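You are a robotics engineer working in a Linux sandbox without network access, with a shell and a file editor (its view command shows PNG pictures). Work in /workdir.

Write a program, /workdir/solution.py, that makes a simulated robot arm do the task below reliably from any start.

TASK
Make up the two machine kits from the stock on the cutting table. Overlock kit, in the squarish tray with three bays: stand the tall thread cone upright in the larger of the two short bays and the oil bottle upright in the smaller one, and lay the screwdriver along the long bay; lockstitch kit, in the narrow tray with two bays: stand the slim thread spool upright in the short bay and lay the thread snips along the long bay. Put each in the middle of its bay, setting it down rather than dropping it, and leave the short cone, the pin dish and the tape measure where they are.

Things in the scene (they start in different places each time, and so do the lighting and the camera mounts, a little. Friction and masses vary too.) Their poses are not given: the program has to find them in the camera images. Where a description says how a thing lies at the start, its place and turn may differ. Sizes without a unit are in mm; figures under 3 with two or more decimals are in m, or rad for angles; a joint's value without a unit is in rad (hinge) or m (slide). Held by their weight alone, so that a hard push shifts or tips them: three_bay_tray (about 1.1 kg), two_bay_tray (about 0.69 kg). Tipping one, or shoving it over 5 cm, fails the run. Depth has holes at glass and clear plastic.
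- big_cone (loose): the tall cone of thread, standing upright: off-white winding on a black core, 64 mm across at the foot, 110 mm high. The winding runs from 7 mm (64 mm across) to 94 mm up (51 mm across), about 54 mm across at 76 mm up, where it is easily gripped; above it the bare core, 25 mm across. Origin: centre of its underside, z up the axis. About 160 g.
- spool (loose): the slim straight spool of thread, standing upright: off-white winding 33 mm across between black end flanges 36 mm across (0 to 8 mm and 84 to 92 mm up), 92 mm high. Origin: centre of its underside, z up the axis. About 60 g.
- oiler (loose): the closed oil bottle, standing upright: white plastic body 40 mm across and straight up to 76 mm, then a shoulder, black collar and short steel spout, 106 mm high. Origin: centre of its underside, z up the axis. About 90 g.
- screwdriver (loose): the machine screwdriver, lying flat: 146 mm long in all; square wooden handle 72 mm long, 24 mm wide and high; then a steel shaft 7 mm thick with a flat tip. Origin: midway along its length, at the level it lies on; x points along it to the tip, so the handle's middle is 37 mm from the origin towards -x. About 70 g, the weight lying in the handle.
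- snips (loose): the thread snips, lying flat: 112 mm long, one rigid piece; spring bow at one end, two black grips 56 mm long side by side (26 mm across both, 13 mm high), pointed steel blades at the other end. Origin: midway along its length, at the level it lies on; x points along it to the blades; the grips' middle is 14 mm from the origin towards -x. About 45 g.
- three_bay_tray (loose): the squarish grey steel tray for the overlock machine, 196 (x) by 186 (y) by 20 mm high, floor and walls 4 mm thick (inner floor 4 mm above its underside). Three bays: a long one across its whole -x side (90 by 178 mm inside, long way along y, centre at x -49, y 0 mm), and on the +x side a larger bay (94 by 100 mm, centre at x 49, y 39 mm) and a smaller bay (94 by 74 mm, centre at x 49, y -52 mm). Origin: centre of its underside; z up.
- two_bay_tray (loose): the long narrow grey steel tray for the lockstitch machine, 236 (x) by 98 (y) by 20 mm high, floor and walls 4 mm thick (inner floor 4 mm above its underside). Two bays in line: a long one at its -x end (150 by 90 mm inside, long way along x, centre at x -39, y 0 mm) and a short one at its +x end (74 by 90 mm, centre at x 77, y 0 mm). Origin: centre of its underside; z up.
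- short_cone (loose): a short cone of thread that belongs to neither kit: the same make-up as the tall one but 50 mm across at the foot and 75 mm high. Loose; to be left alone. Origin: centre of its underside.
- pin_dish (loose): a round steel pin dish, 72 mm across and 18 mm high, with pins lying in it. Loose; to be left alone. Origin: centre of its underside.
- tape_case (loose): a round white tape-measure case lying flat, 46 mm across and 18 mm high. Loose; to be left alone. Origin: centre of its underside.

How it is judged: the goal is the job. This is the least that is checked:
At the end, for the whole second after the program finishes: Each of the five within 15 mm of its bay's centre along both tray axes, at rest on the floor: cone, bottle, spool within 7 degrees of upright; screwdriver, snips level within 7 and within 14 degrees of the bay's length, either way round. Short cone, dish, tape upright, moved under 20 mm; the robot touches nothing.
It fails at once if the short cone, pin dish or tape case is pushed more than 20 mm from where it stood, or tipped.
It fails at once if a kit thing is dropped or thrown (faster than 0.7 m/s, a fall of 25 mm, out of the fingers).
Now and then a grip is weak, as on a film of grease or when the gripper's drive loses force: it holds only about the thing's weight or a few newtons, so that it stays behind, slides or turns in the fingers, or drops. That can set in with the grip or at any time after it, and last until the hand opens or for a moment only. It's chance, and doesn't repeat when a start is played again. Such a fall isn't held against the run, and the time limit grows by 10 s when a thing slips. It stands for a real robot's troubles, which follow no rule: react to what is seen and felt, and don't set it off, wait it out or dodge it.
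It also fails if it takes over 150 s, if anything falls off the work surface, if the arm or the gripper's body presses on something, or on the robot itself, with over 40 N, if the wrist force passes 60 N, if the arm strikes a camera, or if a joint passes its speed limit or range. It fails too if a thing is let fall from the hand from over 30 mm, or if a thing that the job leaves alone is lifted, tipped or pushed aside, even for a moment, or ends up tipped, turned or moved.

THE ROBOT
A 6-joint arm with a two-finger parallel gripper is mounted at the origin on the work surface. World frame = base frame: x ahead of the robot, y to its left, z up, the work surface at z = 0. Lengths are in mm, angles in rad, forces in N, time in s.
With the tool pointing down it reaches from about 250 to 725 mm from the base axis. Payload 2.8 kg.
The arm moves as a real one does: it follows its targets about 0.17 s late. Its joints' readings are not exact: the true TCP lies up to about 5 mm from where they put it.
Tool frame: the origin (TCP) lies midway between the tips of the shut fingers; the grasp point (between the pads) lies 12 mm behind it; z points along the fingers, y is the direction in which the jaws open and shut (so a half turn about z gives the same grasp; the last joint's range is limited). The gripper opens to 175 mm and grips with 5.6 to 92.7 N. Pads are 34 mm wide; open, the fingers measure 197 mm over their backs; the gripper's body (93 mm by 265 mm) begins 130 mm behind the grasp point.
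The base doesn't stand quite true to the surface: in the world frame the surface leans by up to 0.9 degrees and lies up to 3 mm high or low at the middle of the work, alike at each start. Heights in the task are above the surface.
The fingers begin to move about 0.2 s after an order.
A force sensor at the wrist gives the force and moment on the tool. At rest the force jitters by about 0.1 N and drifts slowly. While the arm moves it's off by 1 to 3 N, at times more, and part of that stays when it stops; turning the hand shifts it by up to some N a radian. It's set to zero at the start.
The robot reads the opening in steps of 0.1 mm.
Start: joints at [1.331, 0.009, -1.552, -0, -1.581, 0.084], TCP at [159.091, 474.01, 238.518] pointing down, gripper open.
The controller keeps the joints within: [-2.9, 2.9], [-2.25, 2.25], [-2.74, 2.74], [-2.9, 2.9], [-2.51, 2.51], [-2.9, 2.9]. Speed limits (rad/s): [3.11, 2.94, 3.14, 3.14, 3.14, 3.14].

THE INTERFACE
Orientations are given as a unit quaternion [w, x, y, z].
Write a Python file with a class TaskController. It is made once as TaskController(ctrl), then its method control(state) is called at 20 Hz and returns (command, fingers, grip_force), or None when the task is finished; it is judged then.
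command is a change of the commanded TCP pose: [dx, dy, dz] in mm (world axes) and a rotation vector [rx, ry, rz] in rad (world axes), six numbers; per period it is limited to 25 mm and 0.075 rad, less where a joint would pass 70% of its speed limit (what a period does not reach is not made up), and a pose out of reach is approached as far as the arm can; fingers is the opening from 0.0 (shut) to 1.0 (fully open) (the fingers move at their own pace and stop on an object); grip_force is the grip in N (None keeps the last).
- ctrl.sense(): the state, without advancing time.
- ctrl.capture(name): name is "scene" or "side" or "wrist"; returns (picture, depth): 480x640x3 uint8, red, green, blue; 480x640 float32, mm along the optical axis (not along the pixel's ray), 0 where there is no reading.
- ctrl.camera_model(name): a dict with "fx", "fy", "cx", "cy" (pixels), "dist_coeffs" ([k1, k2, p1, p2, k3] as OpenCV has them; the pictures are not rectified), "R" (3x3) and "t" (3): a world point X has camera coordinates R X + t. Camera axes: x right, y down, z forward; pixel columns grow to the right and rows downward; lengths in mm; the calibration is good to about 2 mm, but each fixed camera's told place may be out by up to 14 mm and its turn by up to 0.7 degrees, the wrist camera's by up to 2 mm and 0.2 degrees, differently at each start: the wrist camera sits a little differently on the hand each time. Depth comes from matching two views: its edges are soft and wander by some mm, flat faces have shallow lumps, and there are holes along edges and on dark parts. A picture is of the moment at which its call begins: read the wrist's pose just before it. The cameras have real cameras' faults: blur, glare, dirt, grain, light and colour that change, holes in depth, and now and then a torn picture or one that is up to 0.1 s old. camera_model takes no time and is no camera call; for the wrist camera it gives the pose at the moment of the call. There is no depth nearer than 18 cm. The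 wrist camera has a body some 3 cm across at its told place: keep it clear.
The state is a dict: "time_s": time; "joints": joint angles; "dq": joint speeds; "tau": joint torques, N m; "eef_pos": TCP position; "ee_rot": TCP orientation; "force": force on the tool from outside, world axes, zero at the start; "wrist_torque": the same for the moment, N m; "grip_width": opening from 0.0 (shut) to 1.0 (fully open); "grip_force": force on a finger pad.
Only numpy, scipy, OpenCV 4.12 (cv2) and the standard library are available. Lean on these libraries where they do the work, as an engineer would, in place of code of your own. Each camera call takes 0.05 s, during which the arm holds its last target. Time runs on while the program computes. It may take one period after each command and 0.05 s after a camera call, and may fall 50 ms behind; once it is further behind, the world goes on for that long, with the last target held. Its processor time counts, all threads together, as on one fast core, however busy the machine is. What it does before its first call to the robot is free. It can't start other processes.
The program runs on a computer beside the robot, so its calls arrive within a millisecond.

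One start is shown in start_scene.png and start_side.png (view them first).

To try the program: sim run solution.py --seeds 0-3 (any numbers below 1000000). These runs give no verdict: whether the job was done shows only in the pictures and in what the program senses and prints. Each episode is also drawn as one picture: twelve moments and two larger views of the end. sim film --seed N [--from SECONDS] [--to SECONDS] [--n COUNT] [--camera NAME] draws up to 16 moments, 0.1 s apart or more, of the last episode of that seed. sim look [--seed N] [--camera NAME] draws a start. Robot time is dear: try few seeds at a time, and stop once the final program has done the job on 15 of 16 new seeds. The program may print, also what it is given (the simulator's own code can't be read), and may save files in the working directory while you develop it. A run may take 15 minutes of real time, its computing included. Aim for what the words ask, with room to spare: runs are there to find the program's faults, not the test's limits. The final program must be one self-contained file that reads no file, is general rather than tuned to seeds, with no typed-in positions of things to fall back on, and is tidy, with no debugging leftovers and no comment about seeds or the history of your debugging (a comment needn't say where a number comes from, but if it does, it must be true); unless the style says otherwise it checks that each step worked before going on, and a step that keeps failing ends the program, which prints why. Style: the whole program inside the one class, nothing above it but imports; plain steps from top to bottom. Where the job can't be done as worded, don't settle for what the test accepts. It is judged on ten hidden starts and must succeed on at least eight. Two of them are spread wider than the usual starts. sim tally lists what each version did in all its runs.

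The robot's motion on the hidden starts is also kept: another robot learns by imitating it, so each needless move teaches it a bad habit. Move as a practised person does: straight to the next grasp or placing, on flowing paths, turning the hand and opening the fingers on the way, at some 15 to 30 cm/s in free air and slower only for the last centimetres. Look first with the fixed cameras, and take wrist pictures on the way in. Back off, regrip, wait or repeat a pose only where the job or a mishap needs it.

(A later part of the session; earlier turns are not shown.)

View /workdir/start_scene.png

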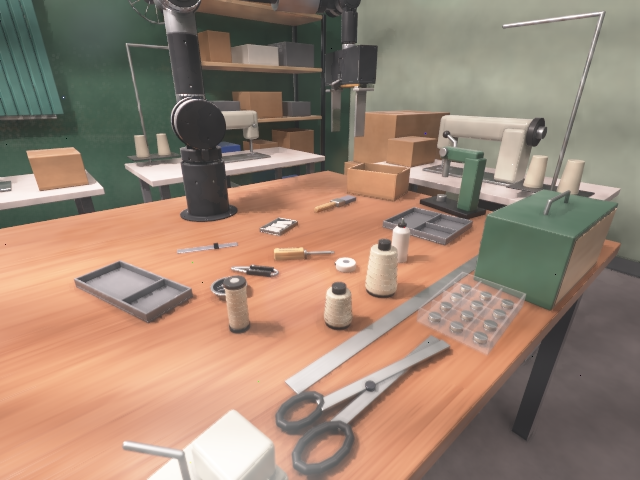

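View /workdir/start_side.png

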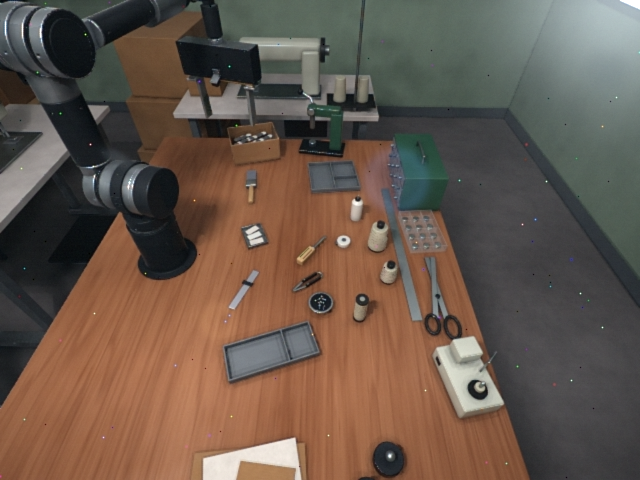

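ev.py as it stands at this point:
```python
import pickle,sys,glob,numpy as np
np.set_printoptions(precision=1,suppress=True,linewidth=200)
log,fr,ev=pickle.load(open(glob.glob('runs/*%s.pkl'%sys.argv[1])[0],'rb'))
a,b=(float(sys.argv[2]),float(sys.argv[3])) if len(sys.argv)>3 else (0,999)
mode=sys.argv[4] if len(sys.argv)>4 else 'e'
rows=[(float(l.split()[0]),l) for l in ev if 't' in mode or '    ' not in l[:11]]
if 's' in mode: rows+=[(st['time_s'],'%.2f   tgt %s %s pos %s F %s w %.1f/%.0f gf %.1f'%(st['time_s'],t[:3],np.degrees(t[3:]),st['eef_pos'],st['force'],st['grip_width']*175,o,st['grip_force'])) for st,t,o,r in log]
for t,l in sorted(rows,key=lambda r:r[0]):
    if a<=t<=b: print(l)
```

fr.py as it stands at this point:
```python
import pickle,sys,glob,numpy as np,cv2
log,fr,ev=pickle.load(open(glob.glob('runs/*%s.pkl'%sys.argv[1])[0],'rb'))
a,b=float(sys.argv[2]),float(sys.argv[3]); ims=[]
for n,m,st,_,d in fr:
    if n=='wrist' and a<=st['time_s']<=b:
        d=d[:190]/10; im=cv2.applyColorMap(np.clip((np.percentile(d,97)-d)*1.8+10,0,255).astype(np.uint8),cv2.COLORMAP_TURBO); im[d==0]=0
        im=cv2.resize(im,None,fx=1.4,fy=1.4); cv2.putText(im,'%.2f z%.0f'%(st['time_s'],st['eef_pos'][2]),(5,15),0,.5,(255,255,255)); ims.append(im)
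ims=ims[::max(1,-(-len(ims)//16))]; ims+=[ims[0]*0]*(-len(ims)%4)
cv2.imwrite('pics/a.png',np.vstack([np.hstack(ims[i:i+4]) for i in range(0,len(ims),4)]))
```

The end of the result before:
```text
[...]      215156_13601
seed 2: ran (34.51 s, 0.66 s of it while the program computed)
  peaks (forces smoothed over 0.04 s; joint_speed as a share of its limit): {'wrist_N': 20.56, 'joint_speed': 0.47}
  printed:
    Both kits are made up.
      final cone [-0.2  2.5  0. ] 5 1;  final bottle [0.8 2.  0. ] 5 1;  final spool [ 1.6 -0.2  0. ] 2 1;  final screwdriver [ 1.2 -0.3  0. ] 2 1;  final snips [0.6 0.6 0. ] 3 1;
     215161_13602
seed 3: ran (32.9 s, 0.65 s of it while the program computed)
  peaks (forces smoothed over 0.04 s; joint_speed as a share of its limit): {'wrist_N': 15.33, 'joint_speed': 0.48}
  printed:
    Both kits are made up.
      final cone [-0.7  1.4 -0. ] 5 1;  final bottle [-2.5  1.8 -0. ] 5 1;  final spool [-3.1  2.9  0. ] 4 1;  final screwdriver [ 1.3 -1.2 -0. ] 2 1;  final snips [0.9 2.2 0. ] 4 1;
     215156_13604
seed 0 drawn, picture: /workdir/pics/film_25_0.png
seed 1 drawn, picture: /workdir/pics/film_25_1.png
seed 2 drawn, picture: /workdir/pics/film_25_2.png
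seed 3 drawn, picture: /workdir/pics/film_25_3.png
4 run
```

View /workdir/pics/film_25_2.png

```bash
cd /workdir; cat > tr.py <<'E'
import pickle,sys,glob,numpy as np,cv2
ims=[]
for tag in sys.argv[1:]:
    log,fr,ev=pickle.load(open(glob.glob('runs/*%s.pkl'%tag)[0],'rb'))
    t=np.array([l[0]['time_s'] for l in log]); P=np.array([l[0]['eef_pos'] for l in log]); w=np.array([l[0]['grip_width']*175 for l in log]); yaw=np.array([l[1][3] for l in log]); F=np.array([np.linalg.norm(l[0]['force']) for l in log])
    v=np.r_[0,np.linalg.norm(np.diff(P,axis=0),axis=1)/np.diff(t)]
    im=np.full((340,1900,3),255,np.uint8); k=1480/t[-1]
    for y in (0,100,200,300): cv2.line(im,(0,330-y),(1490,330-y),(220,220,220))
    for s in range(0,int(t[-1]),5): cv2.putText(im,str(s),(int(s*k),12),0,.4,(0,0,0))
    for y,c in ((v,(0,0,0)),(P[:,2],(255,0,0)),(w,(0,160,0)),(np.degrees(yaw)+150,(200,0,200)),(F*3,(0,0,255))): cv2.polylines(im,[np.c_[t*k,330-y].astype(np.int32)],False,c,1,cv2.LINE_AA)
    cv2.polylines(im,[np.c_[1700+P[:,1]*.4,330-P[:,0]*.4].astype(np.int32)],False,(0,0,0),1,cv2.LINE_AA)
    ims.append(im)
cv2.imwrite('pics/a.png',np.vstack(ims))
E
python3 tr.py 13597 13601 13602 13604; for t in 13597 13601 13602 13604; do python3 ev.py $t | grep -E "choose|set down|got|search"; python3 ev.py $t | grep grip | awk '{print $3,$4,$5,$6}' | tr '\n' ' ' | cut -c1-1500; done
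```

View /workdir/pics/a.png

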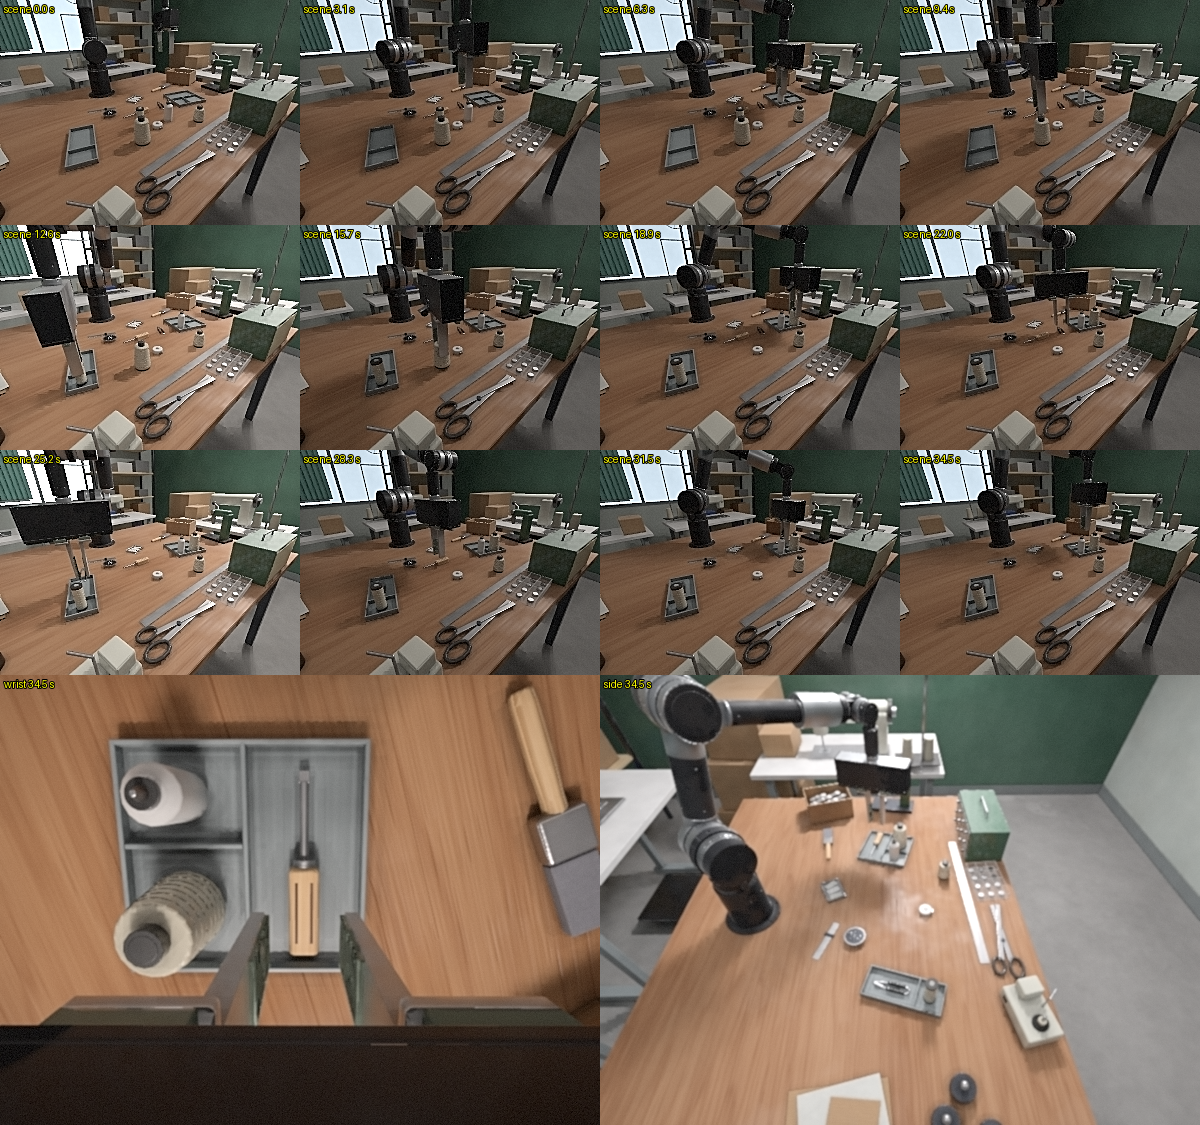

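```text
0.26 choose [571.1  41.7  46. ] [71.4  0. ] (68, 0.0, 0.0)
4.55 got bottle w 39.5 G [-0.1 -0.  47.1] yaw 71 pitch -0 f 18.0
4.55 choose [534.2 334.5  41.4] [71.4  0. ] (57.453526923516634, 0, 0)
7.40 set down bottle by 0.8 dF [-1.1 -1.4 11.1]
7.65 choose [666.9  60.   45.7] [116.4   0. ] (63, 0.0, 0.0)
10.50 got spool w 34.6 G [ 0.  -0.  51.1] yaw 116 pitch 0 f 18.0
10.50 choose [ 690.2 -361.9   55.1] [71.4  0. ] (52.555847719218015, 0, 0)
14.00 set down spool by 3.1 dF [-0.5  1.5  9. ]
14.25 choose [ 597.7 -146.    60.2] [71.4  0. ] (84, 0.0, 0.0)
16.65 got cone w 54.4 G [-0.3 -0.  61.2] yaw 71 pitch 0 f 18.1
16.65 choose [565.8 424.2  57.6] [71.4  0.1] (72.41865782554018, 0, 0)
20.75 set down cone by 2.3 dF [-1.5 -1.   8.2]
21.00 search screwdriver True [448.1  60.5   0. ] up 1.00 0.10
21.00 search snips True [402. 154.   0.] up 1.00 0.20
21.00 choose [402.  165.    1.8] [90.  0.] (40, 0.0, 0.7)
23.93 got snips w 25.8 G [-11.5  -0.    4.4] yaw 94 pitch 0 f 18.0
23.93 choose [ 589.6 -363.1   11.2] [8.7 0.1] (43.84886246713158, 0, 0)
27.68 set down snips by 0.4 dF [-1.4  2.2 11.9]
27.93 choose [478.2  64.9   2.2] [12.1  0. ] (52, 0.0, 0.0)
31.08 got screwdriver w 23.9 G [-33.3  -0.    4.3] yaw 13 pitch 0 f 18.0
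31.08 choose [471.  451.8   0.6] [70.1  0.1] (41.94420944323768, 0, 0)
34.18 set down screwdriver by 0.7 dF [-0.5 -1.7 12.7]
[0.98, 0.86, 1.36, 0.01] [0.98, 0.85, 1.38, 0.02] [0.97, 0.84, 1.44, 0.01] [0.96, 0.87, 1.45, 0.02] [0.97, 0.85, 1.42, 0.02] [0.97, 0.84, 1.31, 0.02] [0.95, 0.84, 1.41, 0.02] [0.97, 0.85, 1.22, 0.01] [0.96, 0.84, 1.39, 0.02] [0.93, 0.96, 1.1, 0.0] [0.92, 0.97, 1.02, 0.0] [0.93, 0.95, 0.98, 0.0] [0.91, 0.95, 0.99, 0.01] [0.92, 0.96, 1.08, 0.0] [0.91, 0.97, 1.06, 0.0] [0.9, 0.98, 1.01, 0.01] [0.91, 0.95, 1.07, 0.0] [0.92, 0.97, 1.06, 0.0] [0.94, 0.97, 0.96, 0.0] [0.97, 0.87, 0.87, 0.01] [0.98, 0.88, 0.65, 0.01] [0.97, 0.87, 0.87, 0.01] [0.97, 0.87, 0.9, 0.02] [0.97, 0.87, 0.79, 0.01] [0.96, 0.88, 0.9, 0.02] [0.96, 0.88, 0.79, 0.02] [0.96, 0.88, 0.88, 0.01] [0.96, 0.88, 0.82, 0.02] [0.97, 0.87, 0.83, 0.01] [0.96, 0.88, 0.79, 0.01] [0.97, 0.88, 0.74, 0.01] [0.97, 0.87, 0.8, 0.01] [0.86, 0.91, 0.54, 0.02] [0.84, 0.9, 0.52, 0.02] [0.84, 0.87, 0.59, 0.02] [0.81, 0.87, 0.41, 0.02] [0.8, 0.9, 0.46, 0.02] [0.76, 0.89, 0.5, 0.02] [0.78, 0.88, 0.46, 0.02] [0.81, 0.88, 0.39, 0.02] [0.81, 0.87, 0.5, 0.02] [0.8, 0.89, 0.36, 0.01] [0.83, 0.87, 0.39, 0.02] [0.86, 0.87, 0.45, 0.02] [0.78, 0.9, 0.71, 0.01] [0.77, 0.9, 0.72, 0.02] [0.77, 0.9, 0.72, 0.02] [0.76, 0.91, 0.74, 0.02] [0.76, 0.89, 0.69, 0.01] [0.76, 0.9, 0.76, 0.02] [0.76, 0.9, 0.75, 0.02] [0.76, 0.89, 0.78, 0.02] [0.76, 0.9, 0.82, 0.01] 
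0.25 choose [539.8 180.6  50. ] [71.4  0. ] (63, 0.0, 0.0)
3.87 got spool w 34.6 G [-0.5 -0.  51.1] yaw 71 pitch 0 f 18.0
3.87 choose [655.8 387.   46.3] [71.4  0.1] (52.555847719218015, 0, 0)
6.47 set down spool by 2.3 dF [-0.4  0.4  7. ]
6.72 choose [613.1  44.1  46. ] [71.4  0. ] (68, 0.0, 0.0)
9.72 got bottle w 39.5 G [-0.6 -0.  46.9] yaw 71 pitch 0 f 18.0
9.72 choose [ 468.4 -354.9   50.9] [71.4  0.1] (57.453526923516634, 0, 0)
12.97 set down bottle by 0.2 dF [-1.4  1.  11.4]
13.22 choose [ 619.  -167.7   60.3] [71.4  0. ] (84, 0.0, 0.0)
15.62 got cone w 54.3 G [-0.1 -0.  61. ] yaw 71 pitch 0 f 18.0
15.62 choose [ 446.4 -259.7   69.6] [71.4  0. ] (72.28261118097633, 0, 0)
18.07 set down cone by 2.7 dF [-1.9  1.4 13.1]
18.32 search screwdriver True [504. -87.   0.] up 1.00 0.08
18.32 search snips True [390. 196.   0.] up 1.00 0.22
18.32 choose [537.  -87.    4.2] [0. 0.] (52, 0.0, 0.0)
21.14 got screwdriver w 24.1 G [-33.5  -0.    4.6] yaw -1 pitch 0 f 17.9
21.14 choose [ 373.6 -358.9   13.1] [-72.5   0.1] (42.08025608780153, 0, 0)
23.94 set down screwdriver by -0.4 dF [-0.7  3.5 11.1]
24.19 choose [390.  207.    2.5] [-90.   0.] (54, 0.0, 0.0)
27.99 got snips w 25.8 G [11.  -0.   4.7] yaw -93 pitch 0 f 18.0
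27.99 choose [529.  399.    1.4] [-4.1  0. ] (43.84886246713158, 0, 0)
30.99 set down snips by 0.2 dF [-0.5 -0.8  9.6]
[0.89, 0.9, 0.76, 0.01] [0.89, 0.93, 0.73, 0.02] [0.89, 0.91, 0.7, 0.01] [0.9, 0.93, 0.66, 0.02] [0.86, 0.93, 0.67, 0.01] [0.86, 0.93, 0.68, 0.01] [0.89, 0.92, 0.64, 0.01] [0.87, 0.91, 0.62, 0.01] [0.66, 0.33, 11.55, 1.35] [0.67, 0.31, 11.65, 1.25] [0.64, 0.35, 12.95, 1.35] [0.65, 0.36, 12.7, 1.34] [0.64, 0.35, 12.65, 1.36] [0.62, 0.36, 13.14, 1.4] [0.63, 0.35, 12.65, 1.34] [0.63, 0.34, 12.12, 1.35] [0.64, 0.36, 12.98, 1.36] [0.62, 0.36, 13.99, 1.37] [0.98, 0.84, 0.4, 0.01] [0.97, 0.84, 0.33, 0.02] [0.95, 0.84, 0.46, 0.01] [0.97, 0.83, 0.38, 0.01] [0.98, 0.84, 0.44, 0.01] [0.97, 0.84, 0.35, 0.01] [0.98, 0.83, 0.34, 0.01] [0.74, 0.87, 0.65, 0.01] [0.74, 0.87, 0.57, 0.01] [0.74, 0.86, 0.45, 0.01] [0.74, 0.88, 0.55, 0.01] [0.74, 0.86, 0.53, 0.01] [0.72, 0.87, 0.45, 0.01] [0.74, 0.87, 0.64, 0.01] [0.73, 0.88, 0.6, 0.01] [0.74, 0.87, 0.61, 0.01] [0.94, 0.57, 9.59, 0.04] [0.89, 0.36, 10.63, 0.25] [0.85, 0.38, 10.95, 0.25] [0.83, 0.27, 11.86, 0.3] [0.83, 0.31, 11.29, 0.27] [0.83, 0.31, 11.81, 0.26] [0.82, 0.3, 11.3, 0.29] [0.81, 0.29, 11.05, 0.29] [0.84, 0.31, 11.21, 0.28] 
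0.25 choose [606.3  82.4  46. ] [71.4  0. ] (68, 0.0, 0.0)
4.38 got bottle w 39.6 G [ 0.4 -0.  46.9] yaw 71 pitch 0 f 18.0
4.38 choose [497.7 268.1  44.2] [71.4  0.1] (57.58957356808048, 0, 0)
6.83 set down bottle by 1.1 dF [-1.7 -0.8 12.8]
7.08 choose [551.5 -68.1  50. ] [71.4  0. ] (63, 0.0, 0.0)
10.08 got spool w 34.6 G [-0.3 -0.  50.9] yaw 71 pitch 0 f 18.0
10.08 choose [ 589.8 -340.3   54.9] [71.4  0.1] (52.555847719218015, 0, 0)
12.98 set down spool by 7.8 dF [ 0.3 -0.1  0.7]
13.23 choose [ 646.3 -121.3   58.7] [71.4  0. ] (84, 0.0, 0.0)
15.38 got cone w 54.4 G [-0.2 -0.  60.8] yaw 71 pitch 0 f 18.0
15.38 choose [523.9 356.8  58.4] [71.4  0.1] (72.41865782554018, 0, 0)
19.13 set down cone by 2.5 dF [-2.4 -0.7 10.8]
19.38 search screwdriver True [450. -12.   0.] up 1.00 0.12
19.38 search snips True [440.5 158.5   0. ] up 1.00 0.16
19.38 choose [450.  153.    0.4] [-30.   0.] (54, 0.0, 0.0)
22.71 got snips w 25.8 G [-11.    0.    4.6] yaw -26 pitch 0 f 18.0
22.71 choose [ 489.9 -296.8   11.2] [-18.4   0. ] (43.84886246713158, 0, 0)
26.06 set down snips by 1.0 dF [-1.4  1.8 15.2]
26.31 choose [447.8  18.5   2.6] [-93.5   0. ] (38, 0.0, 0.7)
29.01 got screwdriver w 23.9 G [33.2  0.   4.6] yaw -94 pitch 0 f 18.0
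29.01 choose [428.2 381.4   2.2] [-107.1   -0. ] (41.94420944323768, 0, 0)
32.06 set down screwdriver by 1.5 dF [-3.2  0.3 17.2]
[0.98, 0.83, 0.8, 0.02] [0.98, 0.83, 0.88, 0.02] [0.97, 0.83, 0.74, 0.02] [0.95, 0.82, 0.78, 0.02] [0.96, 0.81, 0.86, 0.03] [0.98, 0.83, 0.76, 0.03] [0.98, 0.82, 0.87, 0.02] [0.92, 0.96, 0.33, 0.01] [0.93, 0.96, 0.34, 0.02] [0.92, 0.97, 0.37, 0.02] [0.92, 0.96, 0.53, 0.02] [0.91, 0.97, 0.33, 0.01] [0.92, 0.94, 0.37, 0.01] [0.91, 0.97, 0.29, 0.02] [0.92, 0.96, 0.28, 0.01] [0.98, 0.85, 0.17, 0.01] [0.96, 0.87, 0.14, 0.01] [0.96, 0.86, 0.15, 0.02] [0.97, 0.86, 0.11, 0.02] [0.96, 0.87, 0.16, 0.01] [0.95, 0.86, 0.14, 0.01] [0.97, 0.86, 0.17, 0.02] [0.96, 0.86, 0.08, 0.01] [0.97, 0.86, 0.13, 0.02] [0.96, 0.85, 0.13, 0.01] [0.97, 0.85, 0.21, 0.01] [0.87, 0.94, 0.65, 0.0] [0.86, 0.93, 0.5, 0.01] [0.85, 0.94, 0.62, 0.01] [0.85, 0.89, 0.55, 0.01] [0.83, 0.89, 0.51, 0.01] [0.84, 0.91, 0.55, 0.0] [0.86, 0.9, 0.53, 0.0] [0.81, 0.92, 0.58, 0.0] [0.86, 0.92, 0.49, 0.0] [0.86, 0.92, 0.51, 0.01] [0.99, 0.91, 0.46, 0.01] [0.99, 0.9, 0.42, 0.01] [0.98, 0.9, 0.45, 0.01] [0.96, 0.9, 0.45, 0.01] [0.94, 0.91, 0.41, 0.01] [0.96, 0.9, 0.46, 0.01] [0.93, 0.9, 0.49, 0.01] [0.94, 0.91, 0.49, 0.01] [0.97, 0.89, 0.44, 0.01] 
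0.26 choose [626.4 226.6  50. ] [71.4  0. ] (63, 0.0, 0.0)
4.06 got spool w 34.6 G [-0.4 -0.  50.9] yaw 71 pitch 0 f 18.0
4.06 choose [653.2 345.5  48.3] [71.4  0.1] (52.555847719218015, 0, 0)
6.26 set down spool by 2.5 dF [-1.5  0.5  8.5]
6.51 choose [557.4 -80.8  46. ] [71.4  0. ] (68, 0.0, 0.0)
9.96 got bottle w 39.6 G [-0.4 -0.  46.9] yaw 71 pitch 0 f 18.0
9.96 choose [ 403.2 -394.6   50.9] [56.4  0.1] (57.58957356808048, 0, 0)
12.96 set down bottle by 1.6 dF [-2.4  0.5 12.6]
13.21 choose [ 568.6 -218.7   62.2] [56.4  0. ] (84, 0.0, 0.0)
15.66 got cone w 54.3 G [-0.2 -0.  60.9] yaw 56 pitch 0 f 18.0
15.66 choose [ 400.6 -295.5   71.2] [56.4  0.1] (72.28261118097633, 0, 0)
18.11 set down cone by 2.9 dF [-2.3  1.9 12.9]
18.36 search screwdriver True [505.9 150.5   0. ] up 1.00 0.18
18.36 search snips True [464.8  28.6   0. ] up 1.00 0.15
18.36 choose [462.   18.    4.6] [75.  0.] (54, 0.0, 0.0)
21.30 got snips w 25.8 G [10.6 -0.   4.5] yaw 75 pitch 0 f 18.0
21.30 choose [530.  377.7   2.5] [-14.2   0.1] (43.84886246713158, 0, 0)
24.45 set down snips by 1.0 dF [-2.9  0.7 13.9]
24.70 choose [474.3 159.4   1.1] [-21.4   0. ] (38, 0.0, 0.7)
26.90 got screwdriver w 24.1 G [32.7  0.   4.5] yaw -21 pitch 0 f 18.0
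26.90 choose [ 301.4 -306.9   14.6] [-87.3   0.1] (42.08025608780153, 0, 0)
30.45 set down screwdriver by 1.2 dF [-0.7  2.9 12.2]
[0.92, 0.94, 1.32, 0.01] [0.89, 0.92, 1.25, 0.02] [0.92, 0.91, 1.27, 0.01] [0.91, 0.91, 1.24, 0.01] [0.89, 0.92, 1.42, 0.01] [0.9, 0.93, 1.29, 0.01] [0.98, 0.83, 0.68, 0.02] [0.97, 0.82, 0.83, 0.02] [0.96, 0.83, 0.74, 0.02] [0.96, 0.84, 0.72, 0.02] [0.95, 0.83, 0.71, 0.02] [0.96, 0.85, 0.8, 0.02] [0.95, 0.83, 0.78, 0.02] [0.97, 0.83, 0.67, 0.02] [0.97, 0.83, 0.69, 0.02] [0.98, 0.85, 0.15, 0.02] [0.98, 0.86, 0.09, 0.02] [0.98, 0.86, 0.1, 0.01] [0.97, 0.86, 0.24, 0.01] [0.97, 0.87, 0.16, 0.02] [0.98, 0.85, 0.18, 0.02] [0.98, 0.86, 0.08, 0.02] [0.97, 0.82, 0.6, 0.01] [0.86, 0.25, 11.56, 0.39] [0.88, 0.26, 11.5, 0.37] [0.87, 0.25, 11.16, 0.38] [0.84, 0.28, 11.45, 0.39] [0.85, 0.24, 11.64, 0.38] [0.87, 0.28, 11.36, 0.37] [0.86, 0.27, 11.07, 0.39] [0.84, 0.25, 11.37, 0.38] [0.98, 0.91, 0.32, 0.01] [0.97, 0.9, 0.23, 0.01] [0.95, 0.9, 0.3, 0.01] [0.95, 0.9, 0.35, 0.01] [0.95, 0.9, 0.33, 0.01] [0.94, 0.89, 0.35, 0.01] [0.94, 0.9, 0.38, 0.01] [0.93, 0.9, 0.34, 0.01] [0.95, 0.9, 0.33, 0.01] [0.95, 0.9, 0.3, 0.01] [0.97, 0.9, 0.31, 0.01]
```

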